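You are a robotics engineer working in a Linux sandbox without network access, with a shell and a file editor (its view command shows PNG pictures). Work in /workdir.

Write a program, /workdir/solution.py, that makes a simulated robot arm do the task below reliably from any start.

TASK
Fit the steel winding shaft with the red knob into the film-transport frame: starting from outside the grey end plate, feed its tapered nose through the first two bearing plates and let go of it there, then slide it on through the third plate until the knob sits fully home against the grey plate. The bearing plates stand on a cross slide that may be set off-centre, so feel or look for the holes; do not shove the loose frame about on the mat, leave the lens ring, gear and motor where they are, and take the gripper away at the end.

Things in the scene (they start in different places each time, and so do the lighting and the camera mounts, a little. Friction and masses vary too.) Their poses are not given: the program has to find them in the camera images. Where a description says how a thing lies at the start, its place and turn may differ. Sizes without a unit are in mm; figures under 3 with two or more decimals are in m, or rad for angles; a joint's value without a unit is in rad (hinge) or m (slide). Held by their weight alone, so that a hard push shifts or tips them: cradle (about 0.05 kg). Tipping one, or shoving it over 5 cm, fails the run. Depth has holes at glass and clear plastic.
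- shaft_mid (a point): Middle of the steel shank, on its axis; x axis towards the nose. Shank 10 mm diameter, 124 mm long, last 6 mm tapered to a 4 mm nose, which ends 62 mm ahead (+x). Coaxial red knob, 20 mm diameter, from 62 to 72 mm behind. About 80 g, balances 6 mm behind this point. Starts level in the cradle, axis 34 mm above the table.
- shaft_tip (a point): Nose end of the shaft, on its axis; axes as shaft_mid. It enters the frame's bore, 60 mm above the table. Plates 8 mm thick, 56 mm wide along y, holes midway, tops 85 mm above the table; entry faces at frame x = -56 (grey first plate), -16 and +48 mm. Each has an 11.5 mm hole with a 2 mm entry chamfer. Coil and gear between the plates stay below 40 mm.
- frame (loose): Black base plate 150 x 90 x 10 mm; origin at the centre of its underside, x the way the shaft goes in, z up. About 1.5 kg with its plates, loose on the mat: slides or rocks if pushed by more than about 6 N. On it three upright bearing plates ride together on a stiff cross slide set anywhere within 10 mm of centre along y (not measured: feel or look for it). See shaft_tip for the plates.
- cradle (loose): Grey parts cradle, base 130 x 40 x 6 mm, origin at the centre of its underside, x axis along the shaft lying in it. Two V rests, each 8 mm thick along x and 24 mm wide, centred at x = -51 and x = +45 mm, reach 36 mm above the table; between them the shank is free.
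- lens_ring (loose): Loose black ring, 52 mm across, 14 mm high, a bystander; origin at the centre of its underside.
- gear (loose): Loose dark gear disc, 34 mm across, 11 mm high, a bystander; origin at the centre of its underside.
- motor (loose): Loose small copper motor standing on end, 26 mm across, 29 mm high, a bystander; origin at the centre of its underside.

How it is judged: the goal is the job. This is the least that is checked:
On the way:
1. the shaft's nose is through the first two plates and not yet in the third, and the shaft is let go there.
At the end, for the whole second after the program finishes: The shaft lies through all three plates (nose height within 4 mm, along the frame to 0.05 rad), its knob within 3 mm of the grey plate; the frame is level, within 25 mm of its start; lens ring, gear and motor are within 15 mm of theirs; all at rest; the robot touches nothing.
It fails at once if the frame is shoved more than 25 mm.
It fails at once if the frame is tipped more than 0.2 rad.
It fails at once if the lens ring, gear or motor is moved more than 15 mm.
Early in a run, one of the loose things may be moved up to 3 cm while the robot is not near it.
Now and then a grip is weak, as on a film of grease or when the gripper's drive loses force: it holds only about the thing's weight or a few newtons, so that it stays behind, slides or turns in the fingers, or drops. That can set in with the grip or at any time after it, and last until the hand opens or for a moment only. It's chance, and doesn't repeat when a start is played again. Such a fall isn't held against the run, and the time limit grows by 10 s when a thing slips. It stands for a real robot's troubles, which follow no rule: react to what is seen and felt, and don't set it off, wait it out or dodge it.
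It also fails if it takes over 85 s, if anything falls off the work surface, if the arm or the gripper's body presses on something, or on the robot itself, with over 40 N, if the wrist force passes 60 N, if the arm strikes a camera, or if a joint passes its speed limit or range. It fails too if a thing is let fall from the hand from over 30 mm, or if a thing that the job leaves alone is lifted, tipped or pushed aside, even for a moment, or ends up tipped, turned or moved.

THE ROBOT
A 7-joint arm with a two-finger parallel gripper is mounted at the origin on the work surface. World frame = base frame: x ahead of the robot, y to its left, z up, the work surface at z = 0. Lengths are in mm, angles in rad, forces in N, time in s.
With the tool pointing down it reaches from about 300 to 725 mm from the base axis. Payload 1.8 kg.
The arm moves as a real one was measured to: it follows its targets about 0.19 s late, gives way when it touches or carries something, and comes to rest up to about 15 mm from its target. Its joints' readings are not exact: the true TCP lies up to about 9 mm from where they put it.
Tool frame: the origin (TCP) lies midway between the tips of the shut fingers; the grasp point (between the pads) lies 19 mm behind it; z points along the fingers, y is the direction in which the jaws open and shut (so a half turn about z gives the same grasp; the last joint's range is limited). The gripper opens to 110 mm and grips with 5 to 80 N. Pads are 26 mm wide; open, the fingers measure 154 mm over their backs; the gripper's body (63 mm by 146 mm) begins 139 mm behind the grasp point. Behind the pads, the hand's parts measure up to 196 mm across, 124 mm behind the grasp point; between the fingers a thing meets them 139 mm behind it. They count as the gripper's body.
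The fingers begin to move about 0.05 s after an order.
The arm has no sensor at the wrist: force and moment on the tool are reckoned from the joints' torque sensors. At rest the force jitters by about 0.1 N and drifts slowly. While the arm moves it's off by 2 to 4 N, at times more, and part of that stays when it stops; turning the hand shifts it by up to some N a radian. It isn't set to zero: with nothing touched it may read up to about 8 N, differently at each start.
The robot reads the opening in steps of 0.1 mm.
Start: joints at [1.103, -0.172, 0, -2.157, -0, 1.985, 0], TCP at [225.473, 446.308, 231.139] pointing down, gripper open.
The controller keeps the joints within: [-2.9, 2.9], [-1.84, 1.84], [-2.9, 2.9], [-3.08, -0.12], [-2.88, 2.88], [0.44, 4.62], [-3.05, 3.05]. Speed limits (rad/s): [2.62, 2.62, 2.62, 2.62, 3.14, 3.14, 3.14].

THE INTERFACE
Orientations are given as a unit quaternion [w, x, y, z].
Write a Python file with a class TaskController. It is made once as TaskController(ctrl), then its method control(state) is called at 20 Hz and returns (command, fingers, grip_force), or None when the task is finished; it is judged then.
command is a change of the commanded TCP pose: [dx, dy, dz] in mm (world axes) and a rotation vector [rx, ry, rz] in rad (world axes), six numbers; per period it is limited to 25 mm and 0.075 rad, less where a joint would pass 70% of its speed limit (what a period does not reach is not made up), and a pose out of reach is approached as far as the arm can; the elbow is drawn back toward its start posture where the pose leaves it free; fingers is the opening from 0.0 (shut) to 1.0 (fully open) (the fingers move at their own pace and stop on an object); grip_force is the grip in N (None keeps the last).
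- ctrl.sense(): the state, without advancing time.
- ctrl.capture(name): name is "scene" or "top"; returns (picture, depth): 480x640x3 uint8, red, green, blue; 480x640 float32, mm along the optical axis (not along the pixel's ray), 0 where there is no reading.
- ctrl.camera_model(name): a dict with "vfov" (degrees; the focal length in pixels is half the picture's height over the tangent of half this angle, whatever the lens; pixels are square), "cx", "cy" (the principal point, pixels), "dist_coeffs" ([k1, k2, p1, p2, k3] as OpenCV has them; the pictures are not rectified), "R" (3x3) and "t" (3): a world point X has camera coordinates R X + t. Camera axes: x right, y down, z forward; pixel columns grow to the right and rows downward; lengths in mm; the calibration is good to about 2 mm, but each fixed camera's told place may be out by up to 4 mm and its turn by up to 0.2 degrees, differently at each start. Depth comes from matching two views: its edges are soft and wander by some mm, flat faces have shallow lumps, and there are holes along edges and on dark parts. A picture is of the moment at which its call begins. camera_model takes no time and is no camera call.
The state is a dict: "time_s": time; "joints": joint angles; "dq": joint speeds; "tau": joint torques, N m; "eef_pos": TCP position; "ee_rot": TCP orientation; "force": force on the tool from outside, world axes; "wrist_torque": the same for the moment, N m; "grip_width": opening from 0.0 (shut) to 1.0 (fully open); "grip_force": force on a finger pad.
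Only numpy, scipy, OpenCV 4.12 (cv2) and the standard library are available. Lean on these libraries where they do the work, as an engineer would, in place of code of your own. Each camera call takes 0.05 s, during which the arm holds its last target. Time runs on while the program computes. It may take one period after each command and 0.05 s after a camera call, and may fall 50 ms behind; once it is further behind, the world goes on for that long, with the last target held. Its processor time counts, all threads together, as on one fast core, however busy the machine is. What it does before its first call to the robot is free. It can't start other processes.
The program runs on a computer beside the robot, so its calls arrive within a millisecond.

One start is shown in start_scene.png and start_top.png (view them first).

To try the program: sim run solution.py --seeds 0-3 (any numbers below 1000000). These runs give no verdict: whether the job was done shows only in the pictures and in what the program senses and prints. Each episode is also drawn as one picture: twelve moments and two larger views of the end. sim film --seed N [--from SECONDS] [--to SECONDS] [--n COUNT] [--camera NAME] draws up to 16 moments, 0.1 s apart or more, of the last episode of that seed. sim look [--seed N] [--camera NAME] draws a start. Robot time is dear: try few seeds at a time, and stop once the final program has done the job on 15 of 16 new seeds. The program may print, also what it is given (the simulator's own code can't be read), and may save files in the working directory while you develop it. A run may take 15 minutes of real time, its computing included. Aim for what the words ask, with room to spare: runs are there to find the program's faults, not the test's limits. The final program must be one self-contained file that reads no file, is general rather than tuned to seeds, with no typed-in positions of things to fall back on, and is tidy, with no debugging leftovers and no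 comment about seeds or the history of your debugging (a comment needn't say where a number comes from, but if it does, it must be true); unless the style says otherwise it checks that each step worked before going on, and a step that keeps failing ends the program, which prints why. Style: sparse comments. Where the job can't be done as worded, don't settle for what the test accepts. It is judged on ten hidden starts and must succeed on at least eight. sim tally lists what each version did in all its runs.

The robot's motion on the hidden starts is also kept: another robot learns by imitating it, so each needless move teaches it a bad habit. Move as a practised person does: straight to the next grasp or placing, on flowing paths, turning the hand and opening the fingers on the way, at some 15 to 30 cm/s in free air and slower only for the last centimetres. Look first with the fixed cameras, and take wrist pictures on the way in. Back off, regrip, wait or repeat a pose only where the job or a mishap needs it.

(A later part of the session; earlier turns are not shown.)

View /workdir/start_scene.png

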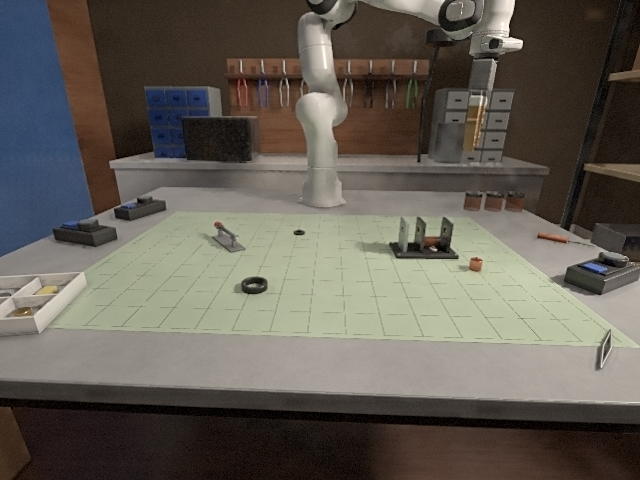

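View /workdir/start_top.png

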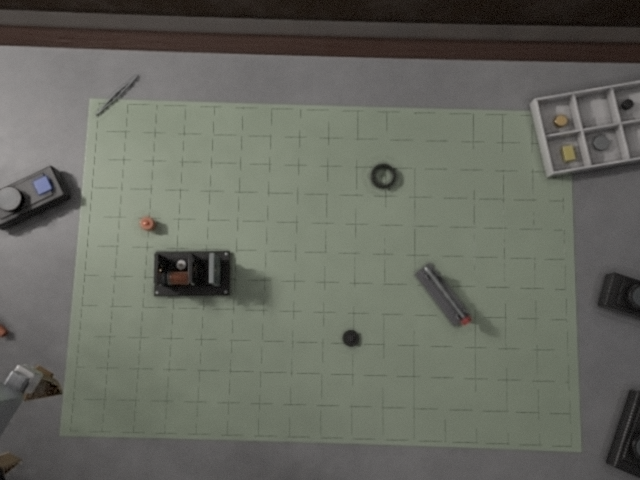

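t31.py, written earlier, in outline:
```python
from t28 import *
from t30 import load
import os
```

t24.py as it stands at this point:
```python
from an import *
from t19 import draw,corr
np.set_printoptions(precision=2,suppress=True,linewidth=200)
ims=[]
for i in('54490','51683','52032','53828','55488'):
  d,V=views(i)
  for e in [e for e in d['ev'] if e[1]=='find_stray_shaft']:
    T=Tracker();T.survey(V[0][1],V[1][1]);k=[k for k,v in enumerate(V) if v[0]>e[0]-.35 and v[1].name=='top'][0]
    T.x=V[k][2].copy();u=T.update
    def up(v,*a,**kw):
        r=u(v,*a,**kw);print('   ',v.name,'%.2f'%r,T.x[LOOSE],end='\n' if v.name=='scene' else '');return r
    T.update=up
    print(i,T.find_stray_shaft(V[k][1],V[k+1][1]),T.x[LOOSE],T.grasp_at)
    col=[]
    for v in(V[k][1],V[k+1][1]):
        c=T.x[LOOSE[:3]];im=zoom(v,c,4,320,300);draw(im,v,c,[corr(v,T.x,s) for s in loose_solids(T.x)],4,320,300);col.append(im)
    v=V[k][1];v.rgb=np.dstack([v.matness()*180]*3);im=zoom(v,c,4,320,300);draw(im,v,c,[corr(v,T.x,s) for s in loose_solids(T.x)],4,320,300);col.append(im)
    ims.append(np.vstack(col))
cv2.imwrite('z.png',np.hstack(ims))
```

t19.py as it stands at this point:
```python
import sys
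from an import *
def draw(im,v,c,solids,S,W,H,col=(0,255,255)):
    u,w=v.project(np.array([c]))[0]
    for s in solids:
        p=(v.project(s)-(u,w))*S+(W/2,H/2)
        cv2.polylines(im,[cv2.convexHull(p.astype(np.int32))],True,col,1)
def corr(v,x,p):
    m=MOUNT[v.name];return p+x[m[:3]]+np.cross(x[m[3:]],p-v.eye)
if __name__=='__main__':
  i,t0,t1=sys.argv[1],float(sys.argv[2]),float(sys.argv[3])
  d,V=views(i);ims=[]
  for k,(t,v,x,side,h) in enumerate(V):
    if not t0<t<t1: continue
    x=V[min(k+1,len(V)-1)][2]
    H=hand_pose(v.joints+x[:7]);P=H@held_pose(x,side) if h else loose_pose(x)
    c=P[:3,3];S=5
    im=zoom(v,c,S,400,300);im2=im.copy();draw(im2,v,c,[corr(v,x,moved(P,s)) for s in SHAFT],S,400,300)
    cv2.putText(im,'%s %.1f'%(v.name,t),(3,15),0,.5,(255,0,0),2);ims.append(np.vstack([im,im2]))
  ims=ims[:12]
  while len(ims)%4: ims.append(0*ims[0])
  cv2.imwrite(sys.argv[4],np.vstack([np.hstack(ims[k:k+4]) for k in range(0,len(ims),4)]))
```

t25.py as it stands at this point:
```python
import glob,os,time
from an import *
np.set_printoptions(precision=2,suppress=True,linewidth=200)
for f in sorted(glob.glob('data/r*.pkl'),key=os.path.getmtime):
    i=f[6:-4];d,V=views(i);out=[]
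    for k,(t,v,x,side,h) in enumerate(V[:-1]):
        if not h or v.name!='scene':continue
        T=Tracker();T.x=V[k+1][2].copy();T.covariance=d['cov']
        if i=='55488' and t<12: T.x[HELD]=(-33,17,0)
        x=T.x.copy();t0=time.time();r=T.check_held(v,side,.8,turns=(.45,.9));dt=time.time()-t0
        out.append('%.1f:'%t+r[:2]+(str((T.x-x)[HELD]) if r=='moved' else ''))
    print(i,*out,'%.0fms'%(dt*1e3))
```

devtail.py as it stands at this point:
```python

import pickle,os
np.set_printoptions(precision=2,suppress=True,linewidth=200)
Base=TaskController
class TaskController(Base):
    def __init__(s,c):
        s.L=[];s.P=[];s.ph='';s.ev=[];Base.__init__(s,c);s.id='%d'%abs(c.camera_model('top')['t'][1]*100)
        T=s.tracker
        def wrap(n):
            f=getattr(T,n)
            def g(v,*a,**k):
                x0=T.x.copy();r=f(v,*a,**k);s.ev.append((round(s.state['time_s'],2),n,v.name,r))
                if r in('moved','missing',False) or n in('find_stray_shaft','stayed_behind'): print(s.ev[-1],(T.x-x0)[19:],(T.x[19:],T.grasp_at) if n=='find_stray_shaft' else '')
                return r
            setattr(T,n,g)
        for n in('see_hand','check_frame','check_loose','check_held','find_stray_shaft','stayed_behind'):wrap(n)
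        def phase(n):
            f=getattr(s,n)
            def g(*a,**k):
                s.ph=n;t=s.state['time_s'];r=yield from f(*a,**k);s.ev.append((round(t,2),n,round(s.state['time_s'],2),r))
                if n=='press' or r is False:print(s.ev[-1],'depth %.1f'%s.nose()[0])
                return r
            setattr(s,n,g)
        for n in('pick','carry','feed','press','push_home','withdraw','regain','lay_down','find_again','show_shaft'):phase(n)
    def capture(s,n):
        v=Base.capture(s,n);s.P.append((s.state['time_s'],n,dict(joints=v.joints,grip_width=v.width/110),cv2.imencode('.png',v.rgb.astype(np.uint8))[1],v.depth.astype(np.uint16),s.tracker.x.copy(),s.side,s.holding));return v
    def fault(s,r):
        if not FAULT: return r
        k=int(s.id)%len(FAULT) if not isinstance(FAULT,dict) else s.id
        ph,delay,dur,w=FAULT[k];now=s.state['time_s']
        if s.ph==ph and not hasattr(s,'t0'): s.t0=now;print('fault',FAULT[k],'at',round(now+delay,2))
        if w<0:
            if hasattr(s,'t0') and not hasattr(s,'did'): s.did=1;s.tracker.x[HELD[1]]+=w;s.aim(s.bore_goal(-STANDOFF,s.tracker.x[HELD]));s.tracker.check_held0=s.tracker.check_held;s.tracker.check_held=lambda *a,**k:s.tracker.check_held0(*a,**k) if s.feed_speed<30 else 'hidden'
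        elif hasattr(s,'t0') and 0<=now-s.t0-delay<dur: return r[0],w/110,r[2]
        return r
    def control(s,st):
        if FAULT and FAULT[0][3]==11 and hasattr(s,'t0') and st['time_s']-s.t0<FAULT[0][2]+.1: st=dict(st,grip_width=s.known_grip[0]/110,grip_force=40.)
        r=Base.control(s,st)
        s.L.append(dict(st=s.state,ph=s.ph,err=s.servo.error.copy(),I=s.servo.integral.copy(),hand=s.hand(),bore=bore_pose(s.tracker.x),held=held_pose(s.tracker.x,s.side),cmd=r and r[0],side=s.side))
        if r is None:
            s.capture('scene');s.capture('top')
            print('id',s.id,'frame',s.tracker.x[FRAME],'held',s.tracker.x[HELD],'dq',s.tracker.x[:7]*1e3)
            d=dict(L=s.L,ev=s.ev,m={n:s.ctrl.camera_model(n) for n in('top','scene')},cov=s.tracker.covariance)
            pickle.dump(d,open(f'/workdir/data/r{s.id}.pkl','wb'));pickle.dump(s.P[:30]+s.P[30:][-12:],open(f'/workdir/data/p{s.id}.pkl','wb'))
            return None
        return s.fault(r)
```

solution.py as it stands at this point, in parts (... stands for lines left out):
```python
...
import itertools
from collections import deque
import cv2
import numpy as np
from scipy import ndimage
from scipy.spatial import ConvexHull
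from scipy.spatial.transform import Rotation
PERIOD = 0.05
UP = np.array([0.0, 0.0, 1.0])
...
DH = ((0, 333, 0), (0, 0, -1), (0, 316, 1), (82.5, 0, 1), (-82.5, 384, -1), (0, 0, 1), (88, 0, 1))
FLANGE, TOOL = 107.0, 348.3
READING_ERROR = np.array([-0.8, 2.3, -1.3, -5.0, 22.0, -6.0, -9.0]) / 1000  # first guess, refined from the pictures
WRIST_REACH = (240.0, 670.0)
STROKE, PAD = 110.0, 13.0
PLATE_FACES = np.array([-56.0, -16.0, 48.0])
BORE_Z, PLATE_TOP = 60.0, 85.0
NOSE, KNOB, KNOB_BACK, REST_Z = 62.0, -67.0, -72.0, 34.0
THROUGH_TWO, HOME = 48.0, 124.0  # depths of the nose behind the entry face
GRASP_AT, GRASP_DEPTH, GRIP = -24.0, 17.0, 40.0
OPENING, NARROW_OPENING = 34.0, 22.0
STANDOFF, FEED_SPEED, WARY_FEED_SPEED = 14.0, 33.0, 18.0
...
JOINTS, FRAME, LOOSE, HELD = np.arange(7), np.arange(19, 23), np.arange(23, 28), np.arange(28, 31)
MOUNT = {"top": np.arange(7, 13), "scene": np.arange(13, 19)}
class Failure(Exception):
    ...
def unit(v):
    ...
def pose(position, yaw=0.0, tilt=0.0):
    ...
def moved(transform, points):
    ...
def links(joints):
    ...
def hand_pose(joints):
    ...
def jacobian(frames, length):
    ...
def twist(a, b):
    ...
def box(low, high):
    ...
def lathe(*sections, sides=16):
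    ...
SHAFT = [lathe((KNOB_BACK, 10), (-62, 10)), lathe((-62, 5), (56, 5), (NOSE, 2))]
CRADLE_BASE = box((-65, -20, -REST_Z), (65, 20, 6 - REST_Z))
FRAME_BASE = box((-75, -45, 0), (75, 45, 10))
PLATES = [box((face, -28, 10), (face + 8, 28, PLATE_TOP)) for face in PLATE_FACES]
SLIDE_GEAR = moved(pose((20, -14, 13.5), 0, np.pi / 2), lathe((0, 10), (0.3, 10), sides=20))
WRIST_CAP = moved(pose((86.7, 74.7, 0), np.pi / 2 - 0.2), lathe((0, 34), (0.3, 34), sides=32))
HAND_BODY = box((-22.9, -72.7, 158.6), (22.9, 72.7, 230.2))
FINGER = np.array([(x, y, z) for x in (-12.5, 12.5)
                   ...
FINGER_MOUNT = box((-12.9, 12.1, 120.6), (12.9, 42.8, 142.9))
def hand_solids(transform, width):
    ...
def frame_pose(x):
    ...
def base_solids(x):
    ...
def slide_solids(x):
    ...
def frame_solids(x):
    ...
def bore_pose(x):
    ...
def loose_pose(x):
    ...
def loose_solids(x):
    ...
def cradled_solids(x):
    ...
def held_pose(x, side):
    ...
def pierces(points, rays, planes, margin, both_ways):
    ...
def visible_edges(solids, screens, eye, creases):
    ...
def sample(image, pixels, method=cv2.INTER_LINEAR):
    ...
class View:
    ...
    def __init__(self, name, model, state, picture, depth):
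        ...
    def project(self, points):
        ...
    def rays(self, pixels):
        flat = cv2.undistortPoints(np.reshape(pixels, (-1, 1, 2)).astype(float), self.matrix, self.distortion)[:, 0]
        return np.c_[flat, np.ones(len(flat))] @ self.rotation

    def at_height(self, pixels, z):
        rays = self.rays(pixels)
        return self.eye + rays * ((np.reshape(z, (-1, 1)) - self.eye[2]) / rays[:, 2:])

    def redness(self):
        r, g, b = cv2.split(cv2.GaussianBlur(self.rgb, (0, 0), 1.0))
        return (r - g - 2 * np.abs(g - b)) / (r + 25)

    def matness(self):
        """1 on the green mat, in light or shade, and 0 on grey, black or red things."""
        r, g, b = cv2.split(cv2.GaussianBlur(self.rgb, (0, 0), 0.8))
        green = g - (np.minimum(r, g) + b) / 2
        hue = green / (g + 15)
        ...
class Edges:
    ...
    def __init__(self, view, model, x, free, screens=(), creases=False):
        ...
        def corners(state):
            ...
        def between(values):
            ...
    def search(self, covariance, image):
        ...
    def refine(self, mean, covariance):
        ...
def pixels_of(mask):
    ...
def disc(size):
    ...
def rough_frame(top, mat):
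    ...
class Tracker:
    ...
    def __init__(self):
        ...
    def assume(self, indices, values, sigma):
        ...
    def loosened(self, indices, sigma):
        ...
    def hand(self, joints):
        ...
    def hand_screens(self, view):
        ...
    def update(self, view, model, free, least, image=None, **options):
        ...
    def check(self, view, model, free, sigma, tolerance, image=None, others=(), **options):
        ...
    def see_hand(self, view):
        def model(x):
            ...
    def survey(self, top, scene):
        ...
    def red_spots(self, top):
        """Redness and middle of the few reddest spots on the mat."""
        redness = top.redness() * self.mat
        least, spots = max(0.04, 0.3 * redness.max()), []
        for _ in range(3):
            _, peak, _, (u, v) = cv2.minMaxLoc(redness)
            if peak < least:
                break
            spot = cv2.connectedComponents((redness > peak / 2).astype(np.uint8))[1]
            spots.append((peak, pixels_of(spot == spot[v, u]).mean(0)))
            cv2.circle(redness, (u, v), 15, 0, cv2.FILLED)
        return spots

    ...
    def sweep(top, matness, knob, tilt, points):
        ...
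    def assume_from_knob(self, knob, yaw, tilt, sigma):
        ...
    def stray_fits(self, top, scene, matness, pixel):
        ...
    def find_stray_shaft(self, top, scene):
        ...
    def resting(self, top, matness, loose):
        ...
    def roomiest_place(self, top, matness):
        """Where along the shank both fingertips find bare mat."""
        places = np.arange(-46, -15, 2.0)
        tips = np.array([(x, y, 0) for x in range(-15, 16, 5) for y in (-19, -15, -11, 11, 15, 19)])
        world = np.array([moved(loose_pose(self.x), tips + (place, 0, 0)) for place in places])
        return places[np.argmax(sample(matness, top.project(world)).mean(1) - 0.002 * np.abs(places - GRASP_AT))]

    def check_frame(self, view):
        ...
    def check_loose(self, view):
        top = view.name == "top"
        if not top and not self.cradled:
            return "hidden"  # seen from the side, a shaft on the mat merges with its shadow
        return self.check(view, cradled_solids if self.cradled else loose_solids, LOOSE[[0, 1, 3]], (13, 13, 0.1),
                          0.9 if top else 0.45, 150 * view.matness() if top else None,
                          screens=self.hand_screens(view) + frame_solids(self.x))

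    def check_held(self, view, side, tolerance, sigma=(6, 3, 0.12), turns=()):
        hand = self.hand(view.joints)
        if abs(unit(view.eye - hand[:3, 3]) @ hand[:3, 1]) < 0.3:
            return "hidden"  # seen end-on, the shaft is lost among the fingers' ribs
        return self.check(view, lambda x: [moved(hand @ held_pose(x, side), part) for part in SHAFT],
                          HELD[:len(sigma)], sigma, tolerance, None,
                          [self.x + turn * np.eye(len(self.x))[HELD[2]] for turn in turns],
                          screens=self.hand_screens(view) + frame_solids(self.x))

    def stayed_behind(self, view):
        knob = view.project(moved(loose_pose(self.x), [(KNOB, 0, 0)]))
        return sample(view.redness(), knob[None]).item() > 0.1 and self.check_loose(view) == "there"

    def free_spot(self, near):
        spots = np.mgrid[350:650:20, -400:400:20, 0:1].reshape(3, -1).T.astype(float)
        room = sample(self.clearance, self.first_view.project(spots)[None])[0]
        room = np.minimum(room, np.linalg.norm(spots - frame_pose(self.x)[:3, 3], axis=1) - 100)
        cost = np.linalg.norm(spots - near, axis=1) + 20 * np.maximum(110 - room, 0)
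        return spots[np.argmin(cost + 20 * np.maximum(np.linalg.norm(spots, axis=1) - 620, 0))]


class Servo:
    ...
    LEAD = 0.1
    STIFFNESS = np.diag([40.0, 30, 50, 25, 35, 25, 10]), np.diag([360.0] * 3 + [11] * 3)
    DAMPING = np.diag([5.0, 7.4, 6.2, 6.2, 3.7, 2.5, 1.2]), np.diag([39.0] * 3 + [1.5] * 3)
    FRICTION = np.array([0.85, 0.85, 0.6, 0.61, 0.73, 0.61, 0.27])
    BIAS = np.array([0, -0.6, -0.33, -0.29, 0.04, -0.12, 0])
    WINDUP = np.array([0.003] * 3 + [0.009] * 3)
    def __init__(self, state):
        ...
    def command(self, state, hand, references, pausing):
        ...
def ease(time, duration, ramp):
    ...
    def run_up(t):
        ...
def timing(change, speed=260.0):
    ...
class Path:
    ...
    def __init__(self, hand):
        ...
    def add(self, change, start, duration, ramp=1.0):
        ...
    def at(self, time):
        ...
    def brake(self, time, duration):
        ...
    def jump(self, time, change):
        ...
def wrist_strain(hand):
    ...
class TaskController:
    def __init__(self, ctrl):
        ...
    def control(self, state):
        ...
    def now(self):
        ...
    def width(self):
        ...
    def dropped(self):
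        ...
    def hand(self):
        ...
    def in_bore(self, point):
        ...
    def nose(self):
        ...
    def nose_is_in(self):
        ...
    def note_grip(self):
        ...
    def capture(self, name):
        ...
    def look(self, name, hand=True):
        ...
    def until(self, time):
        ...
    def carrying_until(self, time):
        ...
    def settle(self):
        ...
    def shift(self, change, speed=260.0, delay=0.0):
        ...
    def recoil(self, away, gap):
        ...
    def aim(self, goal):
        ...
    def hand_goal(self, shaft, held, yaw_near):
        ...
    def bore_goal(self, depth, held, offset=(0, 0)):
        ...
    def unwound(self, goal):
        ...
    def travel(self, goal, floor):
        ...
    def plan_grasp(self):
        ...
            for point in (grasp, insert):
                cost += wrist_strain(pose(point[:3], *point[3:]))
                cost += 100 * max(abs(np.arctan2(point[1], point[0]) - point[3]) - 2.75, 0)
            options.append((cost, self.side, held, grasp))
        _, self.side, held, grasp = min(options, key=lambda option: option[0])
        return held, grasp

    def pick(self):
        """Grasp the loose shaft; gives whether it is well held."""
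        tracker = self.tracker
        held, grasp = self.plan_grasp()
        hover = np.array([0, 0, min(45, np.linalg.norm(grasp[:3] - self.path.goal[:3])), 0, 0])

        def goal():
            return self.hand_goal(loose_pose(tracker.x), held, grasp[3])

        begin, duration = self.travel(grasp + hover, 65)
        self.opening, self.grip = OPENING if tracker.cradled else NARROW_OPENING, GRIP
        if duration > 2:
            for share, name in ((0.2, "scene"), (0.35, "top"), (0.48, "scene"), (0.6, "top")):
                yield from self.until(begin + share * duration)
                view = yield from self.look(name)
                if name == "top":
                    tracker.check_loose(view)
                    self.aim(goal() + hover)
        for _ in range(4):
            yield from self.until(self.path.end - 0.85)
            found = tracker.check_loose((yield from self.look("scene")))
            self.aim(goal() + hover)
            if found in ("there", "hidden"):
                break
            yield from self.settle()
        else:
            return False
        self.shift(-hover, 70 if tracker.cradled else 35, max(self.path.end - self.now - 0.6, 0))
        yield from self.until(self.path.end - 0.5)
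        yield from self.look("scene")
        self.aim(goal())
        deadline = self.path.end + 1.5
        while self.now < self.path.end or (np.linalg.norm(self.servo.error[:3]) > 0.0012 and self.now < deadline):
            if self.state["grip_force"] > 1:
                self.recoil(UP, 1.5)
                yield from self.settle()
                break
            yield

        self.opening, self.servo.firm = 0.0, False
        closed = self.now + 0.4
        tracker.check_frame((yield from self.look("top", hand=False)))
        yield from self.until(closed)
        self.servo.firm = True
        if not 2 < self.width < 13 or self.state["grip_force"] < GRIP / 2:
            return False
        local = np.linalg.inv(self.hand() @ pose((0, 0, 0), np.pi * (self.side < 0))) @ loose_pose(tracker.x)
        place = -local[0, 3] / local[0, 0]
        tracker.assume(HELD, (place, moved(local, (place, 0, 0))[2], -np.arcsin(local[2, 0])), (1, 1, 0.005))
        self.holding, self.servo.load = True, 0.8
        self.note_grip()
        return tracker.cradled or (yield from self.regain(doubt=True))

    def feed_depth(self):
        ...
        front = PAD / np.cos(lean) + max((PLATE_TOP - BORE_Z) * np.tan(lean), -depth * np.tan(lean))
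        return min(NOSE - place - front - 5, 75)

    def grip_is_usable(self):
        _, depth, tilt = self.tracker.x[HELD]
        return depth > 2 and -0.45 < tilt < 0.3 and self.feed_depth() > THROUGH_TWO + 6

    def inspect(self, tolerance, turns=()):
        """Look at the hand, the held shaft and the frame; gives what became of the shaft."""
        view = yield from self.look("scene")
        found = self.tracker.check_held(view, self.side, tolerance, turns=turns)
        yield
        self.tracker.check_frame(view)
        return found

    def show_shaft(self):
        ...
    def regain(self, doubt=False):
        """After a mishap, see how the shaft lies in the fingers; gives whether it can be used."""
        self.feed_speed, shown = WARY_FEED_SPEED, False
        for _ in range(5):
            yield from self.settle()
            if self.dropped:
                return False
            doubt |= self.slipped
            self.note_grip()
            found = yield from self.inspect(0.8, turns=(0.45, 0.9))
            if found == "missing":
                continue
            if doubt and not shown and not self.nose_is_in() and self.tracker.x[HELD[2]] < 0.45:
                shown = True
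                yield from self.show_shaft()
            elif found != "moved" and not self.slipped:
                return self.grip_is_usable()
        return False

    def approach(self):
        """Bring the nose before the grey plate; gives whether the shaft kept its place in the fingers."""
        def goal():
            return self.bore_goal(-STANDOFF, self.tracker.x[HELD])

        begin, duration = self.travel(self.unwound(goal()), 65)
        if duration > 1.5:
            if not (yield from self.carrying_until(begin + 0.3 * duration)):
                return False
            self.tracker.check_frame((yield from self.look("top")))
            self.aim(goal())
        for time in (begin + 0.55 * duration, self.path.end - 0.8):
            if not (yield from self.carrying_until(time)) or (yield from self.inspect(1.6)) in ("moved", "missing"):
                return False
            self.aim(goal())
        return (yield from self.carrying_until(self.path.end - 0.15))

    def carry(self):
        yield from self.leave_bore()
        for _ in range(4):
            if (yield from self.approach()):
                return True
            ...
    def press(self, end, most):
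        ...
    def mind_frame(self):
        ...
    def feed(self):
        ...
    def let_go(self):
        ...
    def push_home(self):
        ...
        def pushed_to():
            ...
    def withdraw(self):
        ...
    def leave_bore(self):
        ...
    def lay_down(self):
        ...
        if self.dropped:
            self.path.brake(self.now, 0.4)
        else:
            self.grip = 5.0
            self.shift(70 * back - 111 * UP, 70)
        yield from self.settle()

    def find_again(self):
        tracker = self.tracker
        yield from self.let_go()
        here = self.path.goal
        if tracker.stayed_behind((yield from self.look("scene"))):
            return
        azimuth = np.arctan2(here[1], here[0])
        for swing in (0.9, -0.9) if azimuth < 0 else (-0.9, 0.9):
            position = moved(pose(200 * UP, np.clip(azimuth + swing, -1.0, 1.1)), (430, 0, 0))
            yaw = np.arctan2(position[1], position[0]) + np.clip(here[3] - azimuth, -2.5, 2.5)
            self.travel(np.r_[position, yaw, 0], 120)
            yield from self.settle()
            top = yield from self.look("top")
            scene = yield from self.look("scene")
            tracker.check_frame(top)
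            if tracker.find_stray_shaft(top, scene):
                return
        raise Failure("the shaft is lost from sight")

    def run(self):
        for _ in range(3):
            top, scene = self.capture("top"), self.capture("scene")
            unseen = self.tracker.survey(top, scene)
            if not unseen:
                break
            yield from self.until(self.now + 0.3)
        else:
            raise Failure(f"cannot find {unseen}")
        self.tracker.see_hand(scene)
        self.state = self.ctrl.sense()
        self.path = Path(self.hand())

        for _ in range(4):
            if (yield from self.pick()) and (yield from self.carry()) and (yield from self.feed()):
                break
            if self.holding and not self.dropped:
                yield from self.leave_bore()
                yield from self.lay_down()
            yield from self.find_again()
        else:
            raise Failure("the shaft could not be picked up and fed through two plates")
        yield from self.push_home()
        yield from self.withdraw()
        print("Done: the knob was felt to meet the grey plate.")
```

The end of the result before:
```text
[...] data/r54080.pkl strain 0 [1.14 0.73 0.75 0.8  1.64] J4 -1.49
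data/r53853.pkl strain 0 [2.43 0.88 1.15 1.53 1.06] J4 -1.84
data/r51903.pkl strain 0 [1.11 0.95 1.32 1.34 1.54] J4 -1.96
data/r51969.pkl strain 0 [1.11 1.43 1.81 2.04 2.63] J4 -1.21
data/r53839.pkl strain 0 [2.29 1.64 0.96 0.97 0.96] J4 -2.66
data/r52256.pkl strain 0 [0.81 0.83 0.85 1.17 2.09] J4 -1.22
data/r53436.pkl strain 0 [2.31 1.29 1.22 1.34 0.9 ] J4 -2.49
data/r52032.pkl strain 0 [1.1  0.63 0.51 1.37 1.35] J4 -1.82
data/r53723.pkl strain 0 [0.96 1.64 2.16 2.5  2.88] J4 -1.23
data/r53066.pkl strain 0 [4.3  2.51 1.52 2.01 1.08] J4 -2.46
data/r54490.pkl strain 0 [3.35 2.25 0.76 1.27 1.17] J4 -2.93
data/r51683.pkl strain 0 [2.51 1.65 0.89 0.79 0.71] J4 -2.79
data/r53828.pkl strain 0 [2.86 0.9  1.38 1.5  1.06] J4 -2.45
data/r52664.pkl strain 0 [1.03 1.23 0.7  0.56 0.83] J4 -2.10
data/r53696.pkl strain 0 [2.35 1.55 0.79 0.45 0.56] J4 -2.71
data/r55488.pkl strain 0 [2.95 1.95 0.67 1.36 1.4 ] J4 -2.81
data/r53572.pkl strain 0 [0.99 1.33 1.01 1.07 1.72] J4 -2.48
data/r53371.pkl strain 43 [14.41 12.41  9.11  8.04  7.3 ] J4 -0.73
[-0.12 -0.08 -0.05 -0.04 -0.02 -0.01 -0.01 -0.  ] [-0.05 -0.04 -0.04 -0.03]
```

```bash
cd /workdir && export OMP_NUM_THREADS=1; python3 - <<'E'
s=open('solution.py').read()
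def rep(a,b):
    global s
    assert s.count(a)==1,(s.count(a),a)
    s=s.replace(a,b)
def between(a,b,new):
    global s
    i=s.index(a);j=s.index(b,i);s=s[:i]+new+s[j:]
between("    def stayed_behind(","    def free_spot",'''    def stayed_behind(self, view):
        if not self.cradled or self.check_loose(view) == "missing":
            return False
        knob = view.project(moved(loose_pose(self.x), lathe((KNOB, 4), (KNOB, 7))))
        return sample(view.redness(), knob[None]).max() > 0.05

''')
rep('''        places = np.arange(-46, -15, 2.0)
''','''        if self.x[LOOSE[2]] > 20:
            return GRASP_AT
        places = GRASP_AT - np.arange(0, 23, 2)
''')
rep('''sigma=(6, 3, 0.12), turns=()):
        hand = self.hand(view.joints)
''','''sigma=(6, 3, 0.12), slips=()):
        hand = self.hand(view.joints)
''')
rep('''                          HELD[:len(sigma)], sigma, tolerance, None,
                          [self.x + turn * np.eye(len(self.x))[HELD[2]] for turn in turns],
                          screens=''','''                          HELD[:len(sigma)], sigma, tolerance,
                          others=[self.x + slip @ np.eye(len(self.x))[HELD] for slip in slips],
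                          screens=''')
rep("def inspect(self, tolerance, turns=()):","def inspect(self, tolerance, slips=()):")
rep("tolerance, turns=turns)","tolerance, slips=slips)")
rep("self.inspect(0.8, turns=(0.45, 0.9))","self.inspect(0.8, slips=((0, -11, 0.1), (0, 0, 0.45), (0, 0, 0.9)))")
rep("self.feed_speed, shown = WARY_FEED_SPEED, False\n        for _ in range(5):","self.feed_speed, shown = WARY_FEED_SPEED, False\n        for _ in range(6):")
rep('''        return depth > 2 and -0.45 < tilt < 0.3 and self.feed_depth() > THROUGH_TWO + 6
''','''        entry = self.bore_goal(-STANDOFF, self.tracker.x[HELD])
        in_reach = wrist_strain(pose(entry[:3], *entry[3:])) < 18
        return in_reach and depth > 2 and -0.45 < tilt < 0.3 and self.feed_depth() > THROUGH_TWO + 6
''')
rep('''        return (yield from self.carrying_until(self.path.end - 0.15))
''','''        yield from self.carrying_until(self.path.end - 0.15)
        while np.linalg.norm(self.servo.error[:3]) > 0.005:
            if self.now > self.path.end + 1.5:
                return False
            yield
        return not self.slipped
''')
rep('''"""Bring the nose before the grey plate; gives whether the shaft kept its place in the fingers."""''','''"""Bring the nose before the grey plate; gives whether it got there without moving in the fingers."""''')
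between("        self.opening, self.servo.firm = 0.0, False\n","        local = np.linalg.inv(self.hand() @",'''        if not (yield from self.close()):
            return False
''')
rep('''    def pick(self):''','''    def close(self):
        """Shut the fingers on the shank, once more if the grip comes out weak; gives whether it is firm."""
        for _ in range(2):
            self.opening, self.servo.firm = 0.0, False
            closed = self.now + 0.4
            self.tracker.check_frame((yield from self.look("top", hand=False)))
            yield from self.until(closed)
            if not 2 < self.width < 13:
                break
            if self.state["grip_force"] > GRIP / 2:
                self.servo.firm = True
                return True
            self.opening = NARROW_OPENING
            yield from self.until(self.now + 0.3)
        return False

    def pick(self):''')
open('solution.py','w').write(s)
E
cat > t33.py <<'E'
from t31 import *
r=[]
for k,v in S:
    T=Tracker();T.survey(*v);P=loose_pose(T.x);R=v[1].redness()
    r.append((sample(R,v[1].project(moved(P,lathe((KNOB,4),(KNOB,7))))[None]).max(),sample(R,v[1].project(moved(P,lathe((KNOB+60,4),(KNOB+60,7))))[None]).max(),T.stayed_behind(v[1])))
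r=np.array(r);print(np.sort(r[:,0])[:10],np.sort(r[:,1])[-4:],r[:,2].mean())
d,V=views('53371')
for k,(t,v,x,side,h) in enumerate(V[:-1]):
    if 8<t<9.3:
        T=Tracker();T.x=V[k+1][2].copy();T.x[HELD]=(-23.7,17.3,-.07);print(t,T.check_held(v,side,.8,slips=((0,-11,.1),(0,0,.45),(0,0,.9))),T.x[HELD])
for i in('53828','55488','52032','54490'):
  d,V=views(i)
  for e in d['ev']:
    if e[1]=='find_again':
        t,v,x,side,h=[q for q in V if q[0]>e[0]][0];T=Tracker();T.x=x.copy();print(i,t,v.name,T.stayed_behind(v))
E
python3 t33.py; sed -i 's/turns=(.45,.9)/slips=((0,-11,.1),(0,0,.45),(0,0,.9))/' t25.py; python3 t25.py 2>&1 | cut -c1-220;  awk 'length>120{print FNR": "length}' solution.py
```

```text
[-0.01 -0.    0.    0.01  0.02  0.03  0.03  0.04  0.06  0.06] [-0.01 -0.    0.01  0.02] 0.8545455
8.7583 moved [-26.22   2.13   0.05]
8.9583 moved [-25.97   2.18   0.05]
9.1583 moved [-25.79   2.29   0.05]
53828 7.5667 scene False
53828 17.175 scene False
55488 17.0 scene False
52032 7.3583 scene False
54490 7.1083 scene False
52497 6.4:th 6.9:th 10.4:hi 8ms
54271 6.9:th 7.2:th 10.7:th 100ms
54080 7.9:th 9.1:th 12.7:th 112ms
53853 7.2:th 7.5:th 10.9:th 135ms
51903 7.6:th 8.7:th 12.1:th 95ms
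51969 7.7:th 8.6:hi 11.9:hi 0ms
53839 7.7:hi 9.0:hi 12.3:hi 0ms
52256 7.1:th 7.7:th 8.4:th 9.1:th 9.3:th 12.1:mo[ 0.54  2.42 -0.07] 134ms
53436 7.4:hi 8.1:th 8.3:th 8.9:th 9.1:th 12.0:hi 11ms
52032 6.4:th 15.8:th 16.6:th 17.2:th 17.4:th 20.2:th 128ms
53723 6.5:hi 6.7:hi 6.9:hi 7.1:hi 9.4:th 10.1:th 10.3:th 10.5:th 10.7:th 11.7:hi 12.0:hi 15.4:hi 0ms
53066 6.5:mo[-1.9   8.12  0.01] 7.0:mo[-2.41  8.22  0.01] 8.7:mo[-2.58  8.78  0.  ] 9.7:th 11.0:th 11.7:th 11.9:th 17.0:th 111ms
54490 14.3:th 16.0:th 17.3:th 17.8:hi 23.1:hi 0ms
51683 7.3:hi 8.2:th 10.4:hi 18.1:hi 20.1:th 21.0:th 21.2:th 26.4:hi 10ms
53828 7.2:mi 24.8:th 26.5:th 27.7:th 27.9:th 33.3:mo[ 2.49 -1.84  0.01] 92ms
52664 5.8:th 7.5:th 7.7:th 9.7:mo[-2.13 -2.67 -0.03] 10.8:mo[-1.89 -3.59 -0.03] 16.6:mo[-2.29 -1.78 -0.09] 120ms
53696 7.6:hi 9.2:th 10.7:th 11.4:th 16.7:hi 12ms
55488 7.0:hi 8.4:mo[-0.53 -1.15  0.62] 8.6:mo[-0.23 -1.29  0.63] 9.8:mo[ 2.11 -1.32  0.63] 10.4:mo[-0.    0.65  0.58] 10.7:mo[-0.    1.36  0.6 ] 10.8:mo[-0.    1.    0.59] 11.1:mo[-0.    0.95  0.59] 11.2:mo[-0.    1.2   
53572 7.0:hi 7.8:hi 11.3:hi 0ms
52942 0ms
53371 7.0:hi 8.8:mo[ -1.29 -12.76  -0.15] 9.0:mo[ 3.04 -4.87 -0.09] 9.2:th 9.4:th 11.3:th 12.3:hi 14.7:hi 14.8:hi 17.2:th 18.3:hi 18.6:hi 24.1:hi 0ms
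```

```bash
cd /workdir && sed -i 's/        while np.linalg.norm(self.servo.error\[:3\]) > 0.005:/        while np.linalg.norm(self.servo.error[:3]) > 0.005 and not self.slipped:/' solution.py && (cat solution.py; echo "FAULT=[('carry',0.0,0.65,11)]"; cat devtail.py) | sed "s/^        r=Base.control(s,st)/        if s.ph=='pick' and s.opening==NARROW_OPENING: s.wk=1\n        if not hasattr(s,'wk'): st=dict(st,grip_force=min(st['grip_force'],3.))\n        r=Base.control(s,st)/" > f1.py; sim run f1.py --seeds 402; sim tally | tail -2
```

```text
seed 402: ran (49.93 s, 0.38 s of it while the program computed)
  peaks (forces smoothed over 0.04 s; joint_speed as a share of its limit): {'wrist_N': 6.29, 'joint_speed': 0.37}
  printed:
    fault ('carry', 0.0, 0.65, 11) at 6.2
    (6.95, 'regain', 7.45, False) depth 59.3
    (6.2, 'carry', 7.45, False) depth 59.3
    (7.8, 'stayed_behind', 'scene', np.False_) [0. 0. 0. 0. 0. 0. 0. 0. 0. 0. 0. 0.] 
    (10.85, 'find_stray_shaft', 'top', np.True_) [  0.     0.     0.     0.     1.14  -6.24 -26.68  -0.02   0.04   0.     0.     0.  ] (array([ 598.59,  239.46,    2.99,    6.47,  446.04, -329.96,    7.28,    0.29,    0.04,  -23.93,   17.19,   -0.07]), np.float64(-24.0))
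    (17.68, 'check_held', 'scene', 'missing') [0. 0. 0. 0. 0. 0. 0. 0. 0. 0. 0. 0.] 
    (17.88, 'check_held', 'scene', 'missing') [0. 0. 0. 0. 0. 0. 0. 0. 0. 0. 0. 0.] 
    (18.07, 'check_held', 'scene', 'missing') [0. 0. 0. 0. 0. 0. 0. 0. 0. 0. 0. 0.] 
    (18.27, 'check_held', 'scene', 'missing') [0. 0. 0. 0. 0. 0. 0. 0. 0. 0. 0. 0.] 
    (18.48, 'check_held', 'scene', 'missing') [0. 0. 0. 0. 0. 0. 0. 0. 0. 0. 0. 0.] 
    (15.38, 'regain', 18.52, False) depth 60.2
    (10.85, 'pick', 18.52, False) depth 60.2
    (24.12, 'stayed_behind', 'scene', False) [0. 0. 0. 0. 0. 0. 0. 0. 0. 0. 0. 0.] 
    (27.52, 'find_stray_shaft', 'top', np.True_) [  0.     0.     0.     0.    46.01 171.73   0.    -0.69  -0.     0.     0.     0.  ] (array([ 598.74,  239.25,    2.99,    6.46,  492.05, -158.23,    7.28,   -0.4 ,    0.04,  -24.04,   -0.53,   -0.1 ]), np.float64(-24.0))
    (29.12, 'check_loose', 'top', 'moved') [ 0.    0.    0.    0.    2.8  -2.68  0.    0.    0.    0.    0.    0.  ] 
    (31.87, 'check_held', 'scene', 'moved') [ 0.    0.    0.    0.    0.    0.    0.    0.    0.   -5.63 -0.45  0.04] 
    (33.72, 'check_held', 'scene', 'moved') [ 0.    0.    0.    0.    0.    0.    0.    0.    0.    7.72 -0.93 -0.03] 
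    (38.57, 'press', 40.07, False) depth 13.9
    (40.07, 'press', 42.67, False) depth 60.3
    (44.82, 'press', 46.17, False) depth 53.4
    (46.17, 'press', 46.77, True) depth 58.7
    Done: the knob was felt to meet the grey plate.
    id 53371 frame [599.31 239.16   2.99   6.47] held [-21.96   4.3   -0.09] dq [-1.75  1.88 -1.98 -4.9  23.22 -5.56 -4.35]
seed 402 drawn, picture: /workdir/pics/film_84_402.png
1 run
version 25, f1.py: 1 runs, on seeds 402; peak wrist force 6 N, highest fall 10 mm, largest shift of a thing to be left alone 6 mm
The program as it stands hasn't run.
```

```bash
cd /workdir && export OMP_NUM_THREADS=1; sed -i "s/^for i in(.*/for i in sys.argv[1:]:/" t24.py; python3 t24.py 53371 ; cp z.png z1.png; python3 t19.py 53371 7 18 z.png
```

View /workdir/z1.png

View /workdir/z.png

```text
    top 0.90 [ 445.38 -329.93    7.11    0.3     0.04]    scene 0.47 [ 445.15 -329.65    7.32    0.31    0.02]
    top 0.28 [ 440.06 -318.61    7.99    0.46    0.03]    scene 0.45 [ 439.95 -318.2     8.9     0.45    0.06]
    top 0.61 [ 444.25 -328.04   15.37    0.32   -0.08]    scene 0.42 [ 443.88 -327.66   16.04    0.33   -0.1 ]
    top 0.22 [ 438.46 -315.76   16.      0.54   -0.08]    scene 0.22 [ 438.46 -315.76   16.      0.54   -0.08]
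    top 0.83 [ 442.14 -325.78   22.94    0.37   -0.2 ]    scene 0.51 [ 442.23 -325.66   23.69    0.36   -0.18]
    top 0.23 [ 436.46 -313.73   23.55    0.58   -0.2 ]    scene 0.29 [ 436.46 -313.73   23.55    0.58   -0.2 ]
    top 0.57 [ 437.93 -324.03   36.9     0.44   -0.43]    scene 0.51 [ 437.71 -323.99   36.92    0.44   -0.44]
    top 0.19 [ 429.41 -311.23   37.39    0.72   -0.42]    scene 0.21 [ 429.41 -311.23   37.39    0.72   -0.42]
53371 True [ 445.2  -329.65    7.28    0.31    0.04] -24.0
    top 0.62 [ 491.59 -157.95    7.35   -0.4     0.04]    scene 0.80 [ 491.49 -157.87    7.16   -0.4     0.03]
    top 0.14 [ 369.21 -105.65    7.37    2.69    0.05]    scene 0.37 [ 369.36 -105.64    6.      2.68    0.05]
    top 0.63 [ 490.8  -157.16   15.38   -0.39   -0.08]    scene 0.46 [ 490.98 -156.99   13.41   -0.39   -0.  ]
    top 0.15 [ 368.7  -107.32   15.56    2.73   -0.07]    scene 0.25 [ 368.7  -107.32   15.56    2.73   -0.07]
    top 0.60 [ 490.15 -156.46   22.94   -0.38   -0.19]    scene 0.35 [ 490.23 -156.53   22.34   -0.38   -0.19]
    top 0.11 [ 368.95 -107.44   23.07    2.73   -0.19]    scene 0.27 [ 368.95 -107.44   23.07    2.73   -0.19]
    top 0.61 [ 487.58 -153.47   37.06   -0.35   -0.42]    scene 0.15 [ 487.58 -153.47   37.06   -0.35   -0.42]
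    top 0.20 [ 376.13 -105.84   37.13    2.64   -0.4 ]    scene 0.29 [ 376.13 -105.84   37.13    2.64   -0.4 ]
53371 True [ 491.44 -157.83    7.28   -0.4     0.04] -24.0
```

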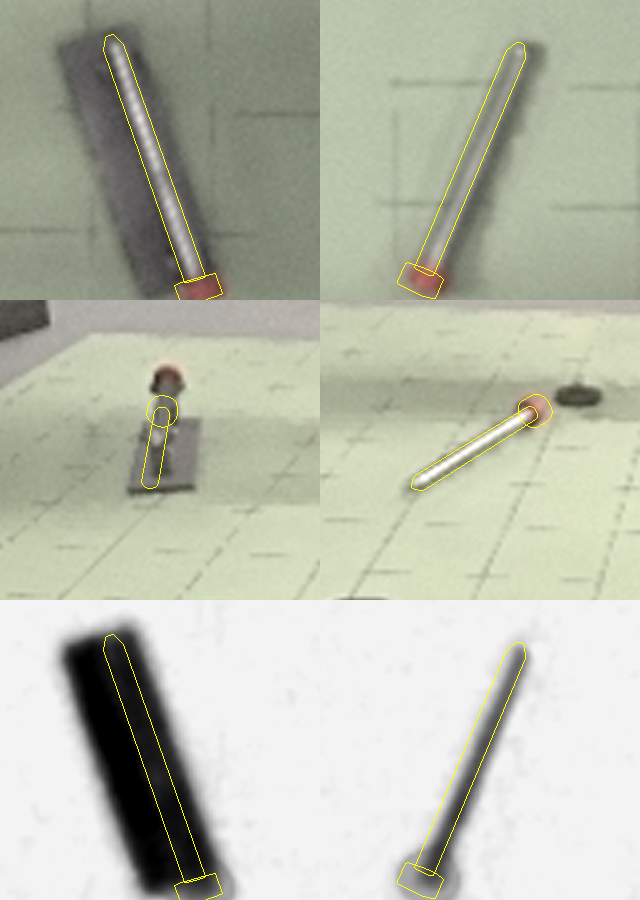

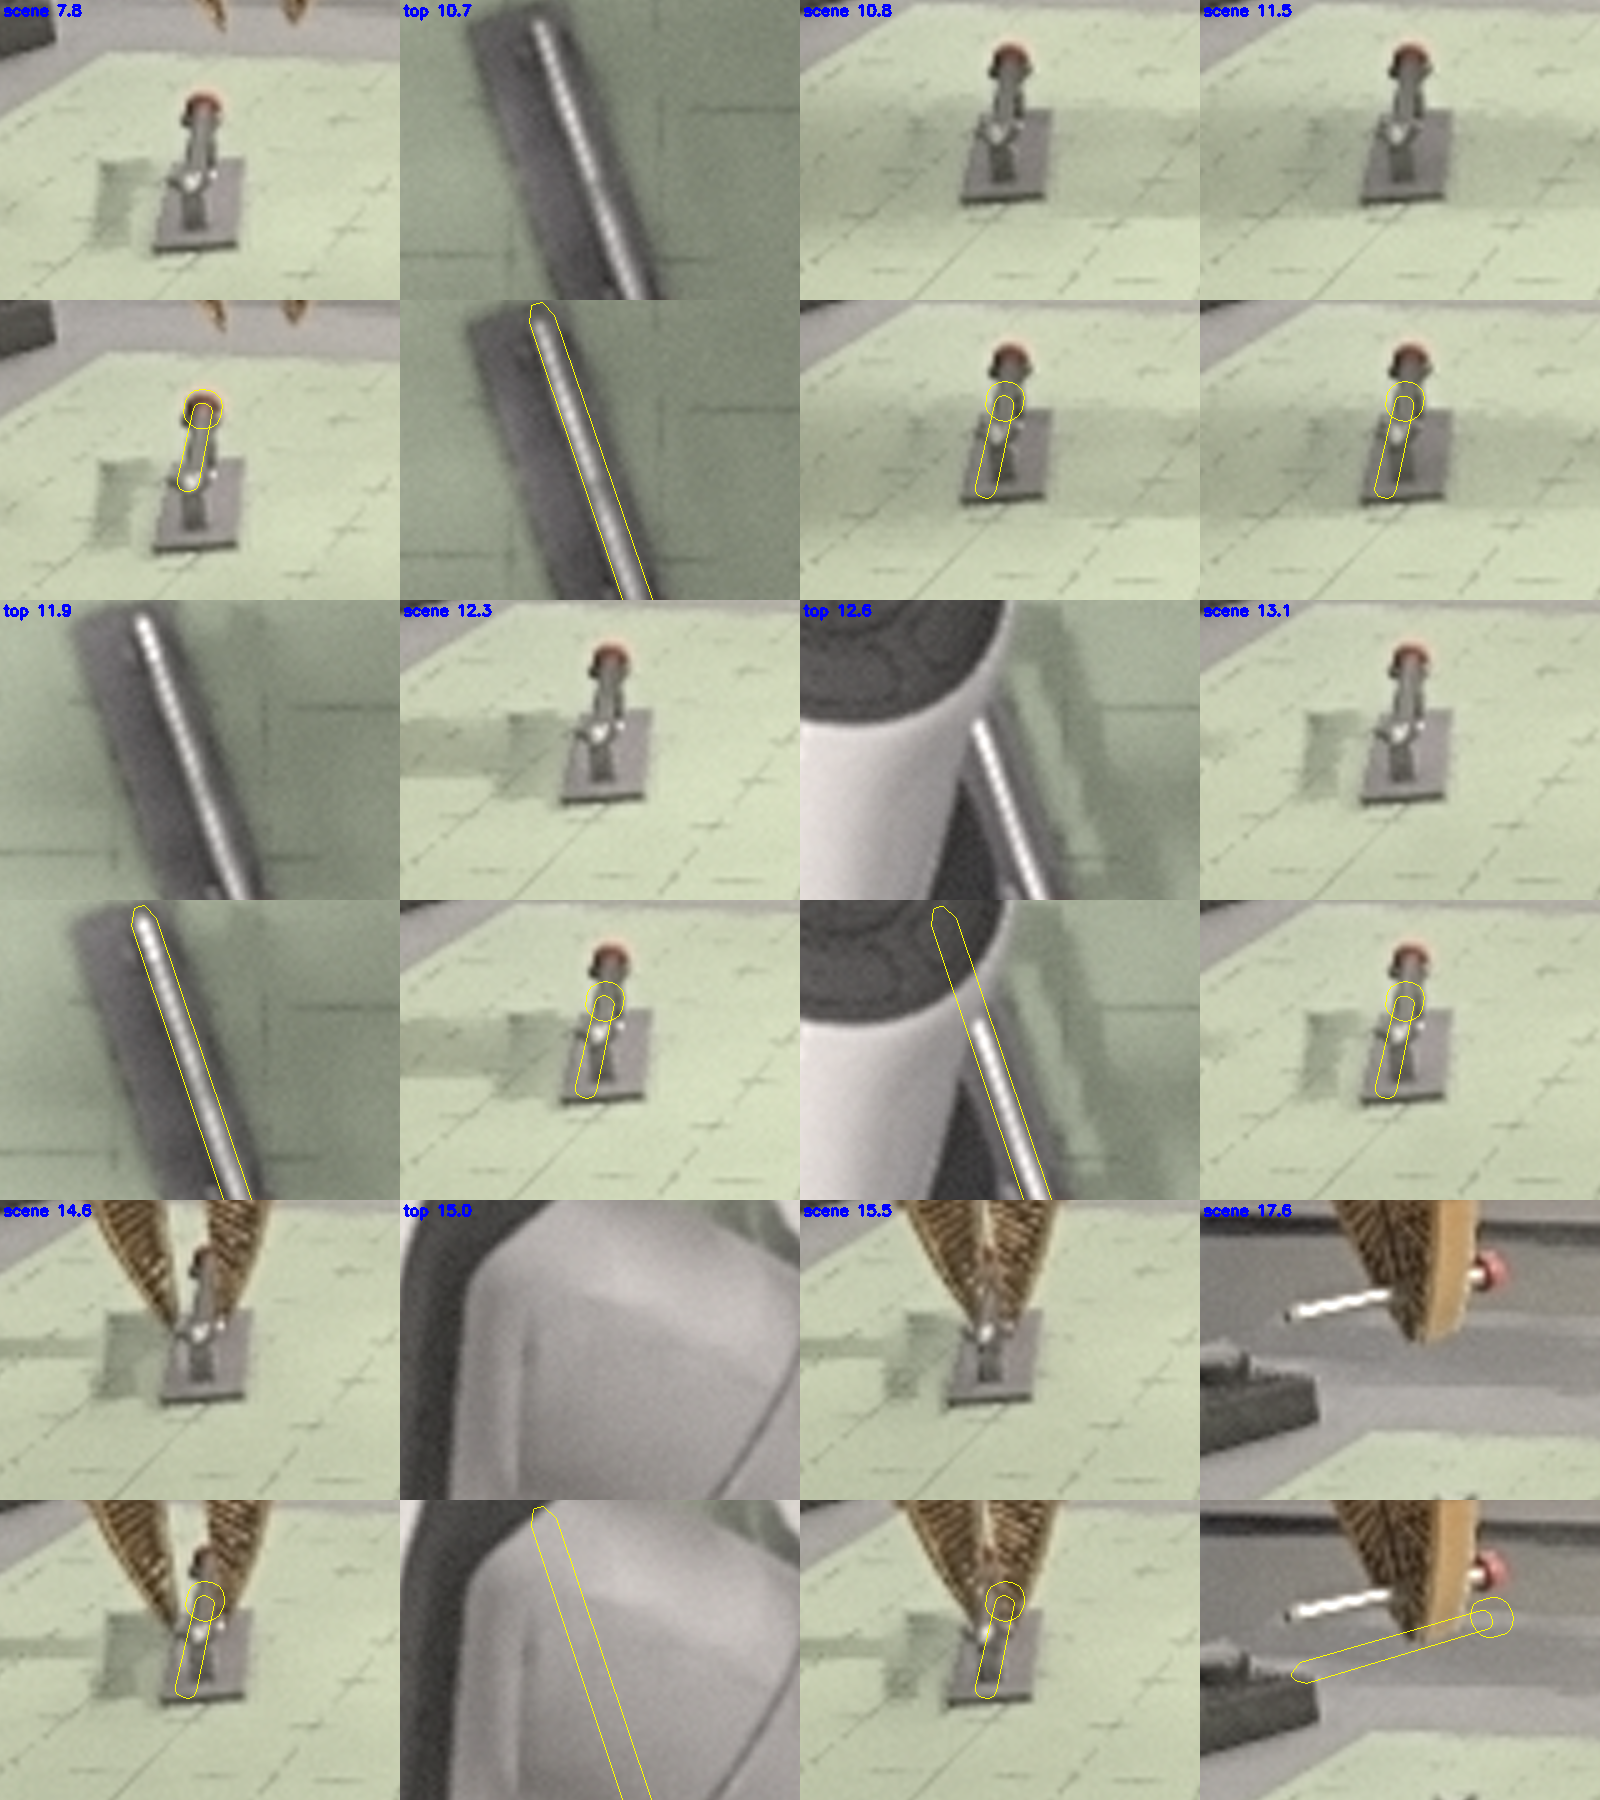

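```bash
cd /workdir && export OMP_NUM_THREADS=1; python3 - <<'E'
s=open('solution.py').read()
def rep(a,b):
    global s
    assert s.count(a)==1,(s.count(a),a)
    s=s.replace(a,b)
rep('''    def redness(self):
        r, g, b = cv2.split(cv2.GaussianBlur(self.rgb, (0, 0), 1.0))
        return (r - g - 2 * np.abs(g - b)) / (r + 25)
''','''    def redness(self, orange_penalty=0.0):
        r, g, b = cv2.split(cv2.GaussianBlur(self.rgb, (0, 0), 1.0))
        return (r - g - orange_penalty * np.abs(g - b)) / (r + 25)
''')
rep("redness = top.redness() * self.mat","redness = top.redness(orange_penalty=2.0) * self.mat")
rep("            if tracker.find_stray_shaft(top, scene):","            if tracker.stayed_behind(top) or tracker.find_stray_shaft(top, scene):")
open('solution.py','w').write(s)
E
cat > t33.py <<'E'
from t31 import *
r=[]
for k,v in S:
    T=Tracker();T.survey(*v);P=loose_pose(T.x);R=v[1].redness();Q=v[0].redness()
    f=lambda R,v,o:sample(R,v.project(moved(P,lathe((KNOB,4),(KNOB,7))+o))[None]).max()
    ray=v[0].at_height(v[0].project(moved(P,[(KNOB,0,0)]))[0],np.arange(10,100,1.));q=sample(R,v[1].project(ray)[None])[0]
    r.append((f(R,v[1],0),f(R,v[1],np.array([90,0,-10])),f(Q,v[0],0),f(Q,v[0],np.array([50,0,0])),q.max(),ray[q.argmax(),2]))
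r=np.array(r)
for k,n in enumerate(('scene knob','scene none','top knob','top none','raymax','z')): print(n,np.sort(r[:,k])[[0,1,2,3,4,27,-3,-2,-1]])
for i in('53828','55488','52032','54490','51683','53371'):
  d,V=views(i)
  for e in d['ev']:
    if e[1]=='find_again':
      for t,v,x,side,h in [q for q in V if q[0]>e[0]][:2]:
        T=Tracker();T.x=x.copy();T.covariance=d['cov'];kn=v.project(moved(loose_pose(x),lathe((KNOB,4),(KNOB,7))));print(i,t,v.name,T.stayed_behind(v),'%.2f'%sample(v.redness(),kn[None]).max())
E
python3 t33.py; python3 t24.py 54490 51683 52032 53828 55488 53371 | grep -E 'True|False'
```

```text
scene knob [0.15 0.16 0.16 0.18 0.18 0.27 0.35 0.36 0.39]
scene none [-0.01 -0.01 -0.   -0.   -0.    0.02  0.05  0.05  0.06]
top knob [0.24 0.26 0.27 0.27 0.28 0.35 0.38 0.4  0.4 ]
top none [-0.    0.    0.    0.    0.    0.02  0.04  0.04  0.04]
raymax [0.09 0.13 0.13 0.14 0.16 0.25 0.32 0.34 0.36]
z [29. 31. 31. 31. 32. 36. 41. 41. 43.]
53828 7.5667 scene False -0.03
53828 10.4667 top False -0.04
53828 17.175 scene False 0.13
53828 20.375 top False 0.31
55488 17.0 scene False -0.02
55488 20.2 top False -0.04
52032 7.3583 scene False -0.02
52032 10.6583 top False -0.03
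54490 7.1083 scene False -0.02
54490 9.7583 top False -0.03
51683 10.75 scene False 0.00
51683 13.75 top False -0.02
53371 7.75 scene True 0.16
53371 10.65 top True 0.30
53371 24.075 scene False 0.02
53371 27.325 top False -0.02
54490 True [466.12 -75.9    7.27   1.24   0.04] -24.0
51683 True [391.21  94.87  12.72   0.3   -0.04] -24.0
52032 True [634.7  -73.04   7.26   1.46   0.04] -24.0
53828 True [462.68 -86.48   7.27   0.86   0.04] -24.0
53828 True [461.94 -83.75   7.27   0.83   0.04] -24.0
55488 True [ 461.55 -134.82    7.28    0.56    0.04] -24.0
53371 True [ 445.2  -329.65    7.28    0.31    0.04] -24.0
53371 True [ 491.44 -157.83    7.28   -0.4     0.04] -24.0
```

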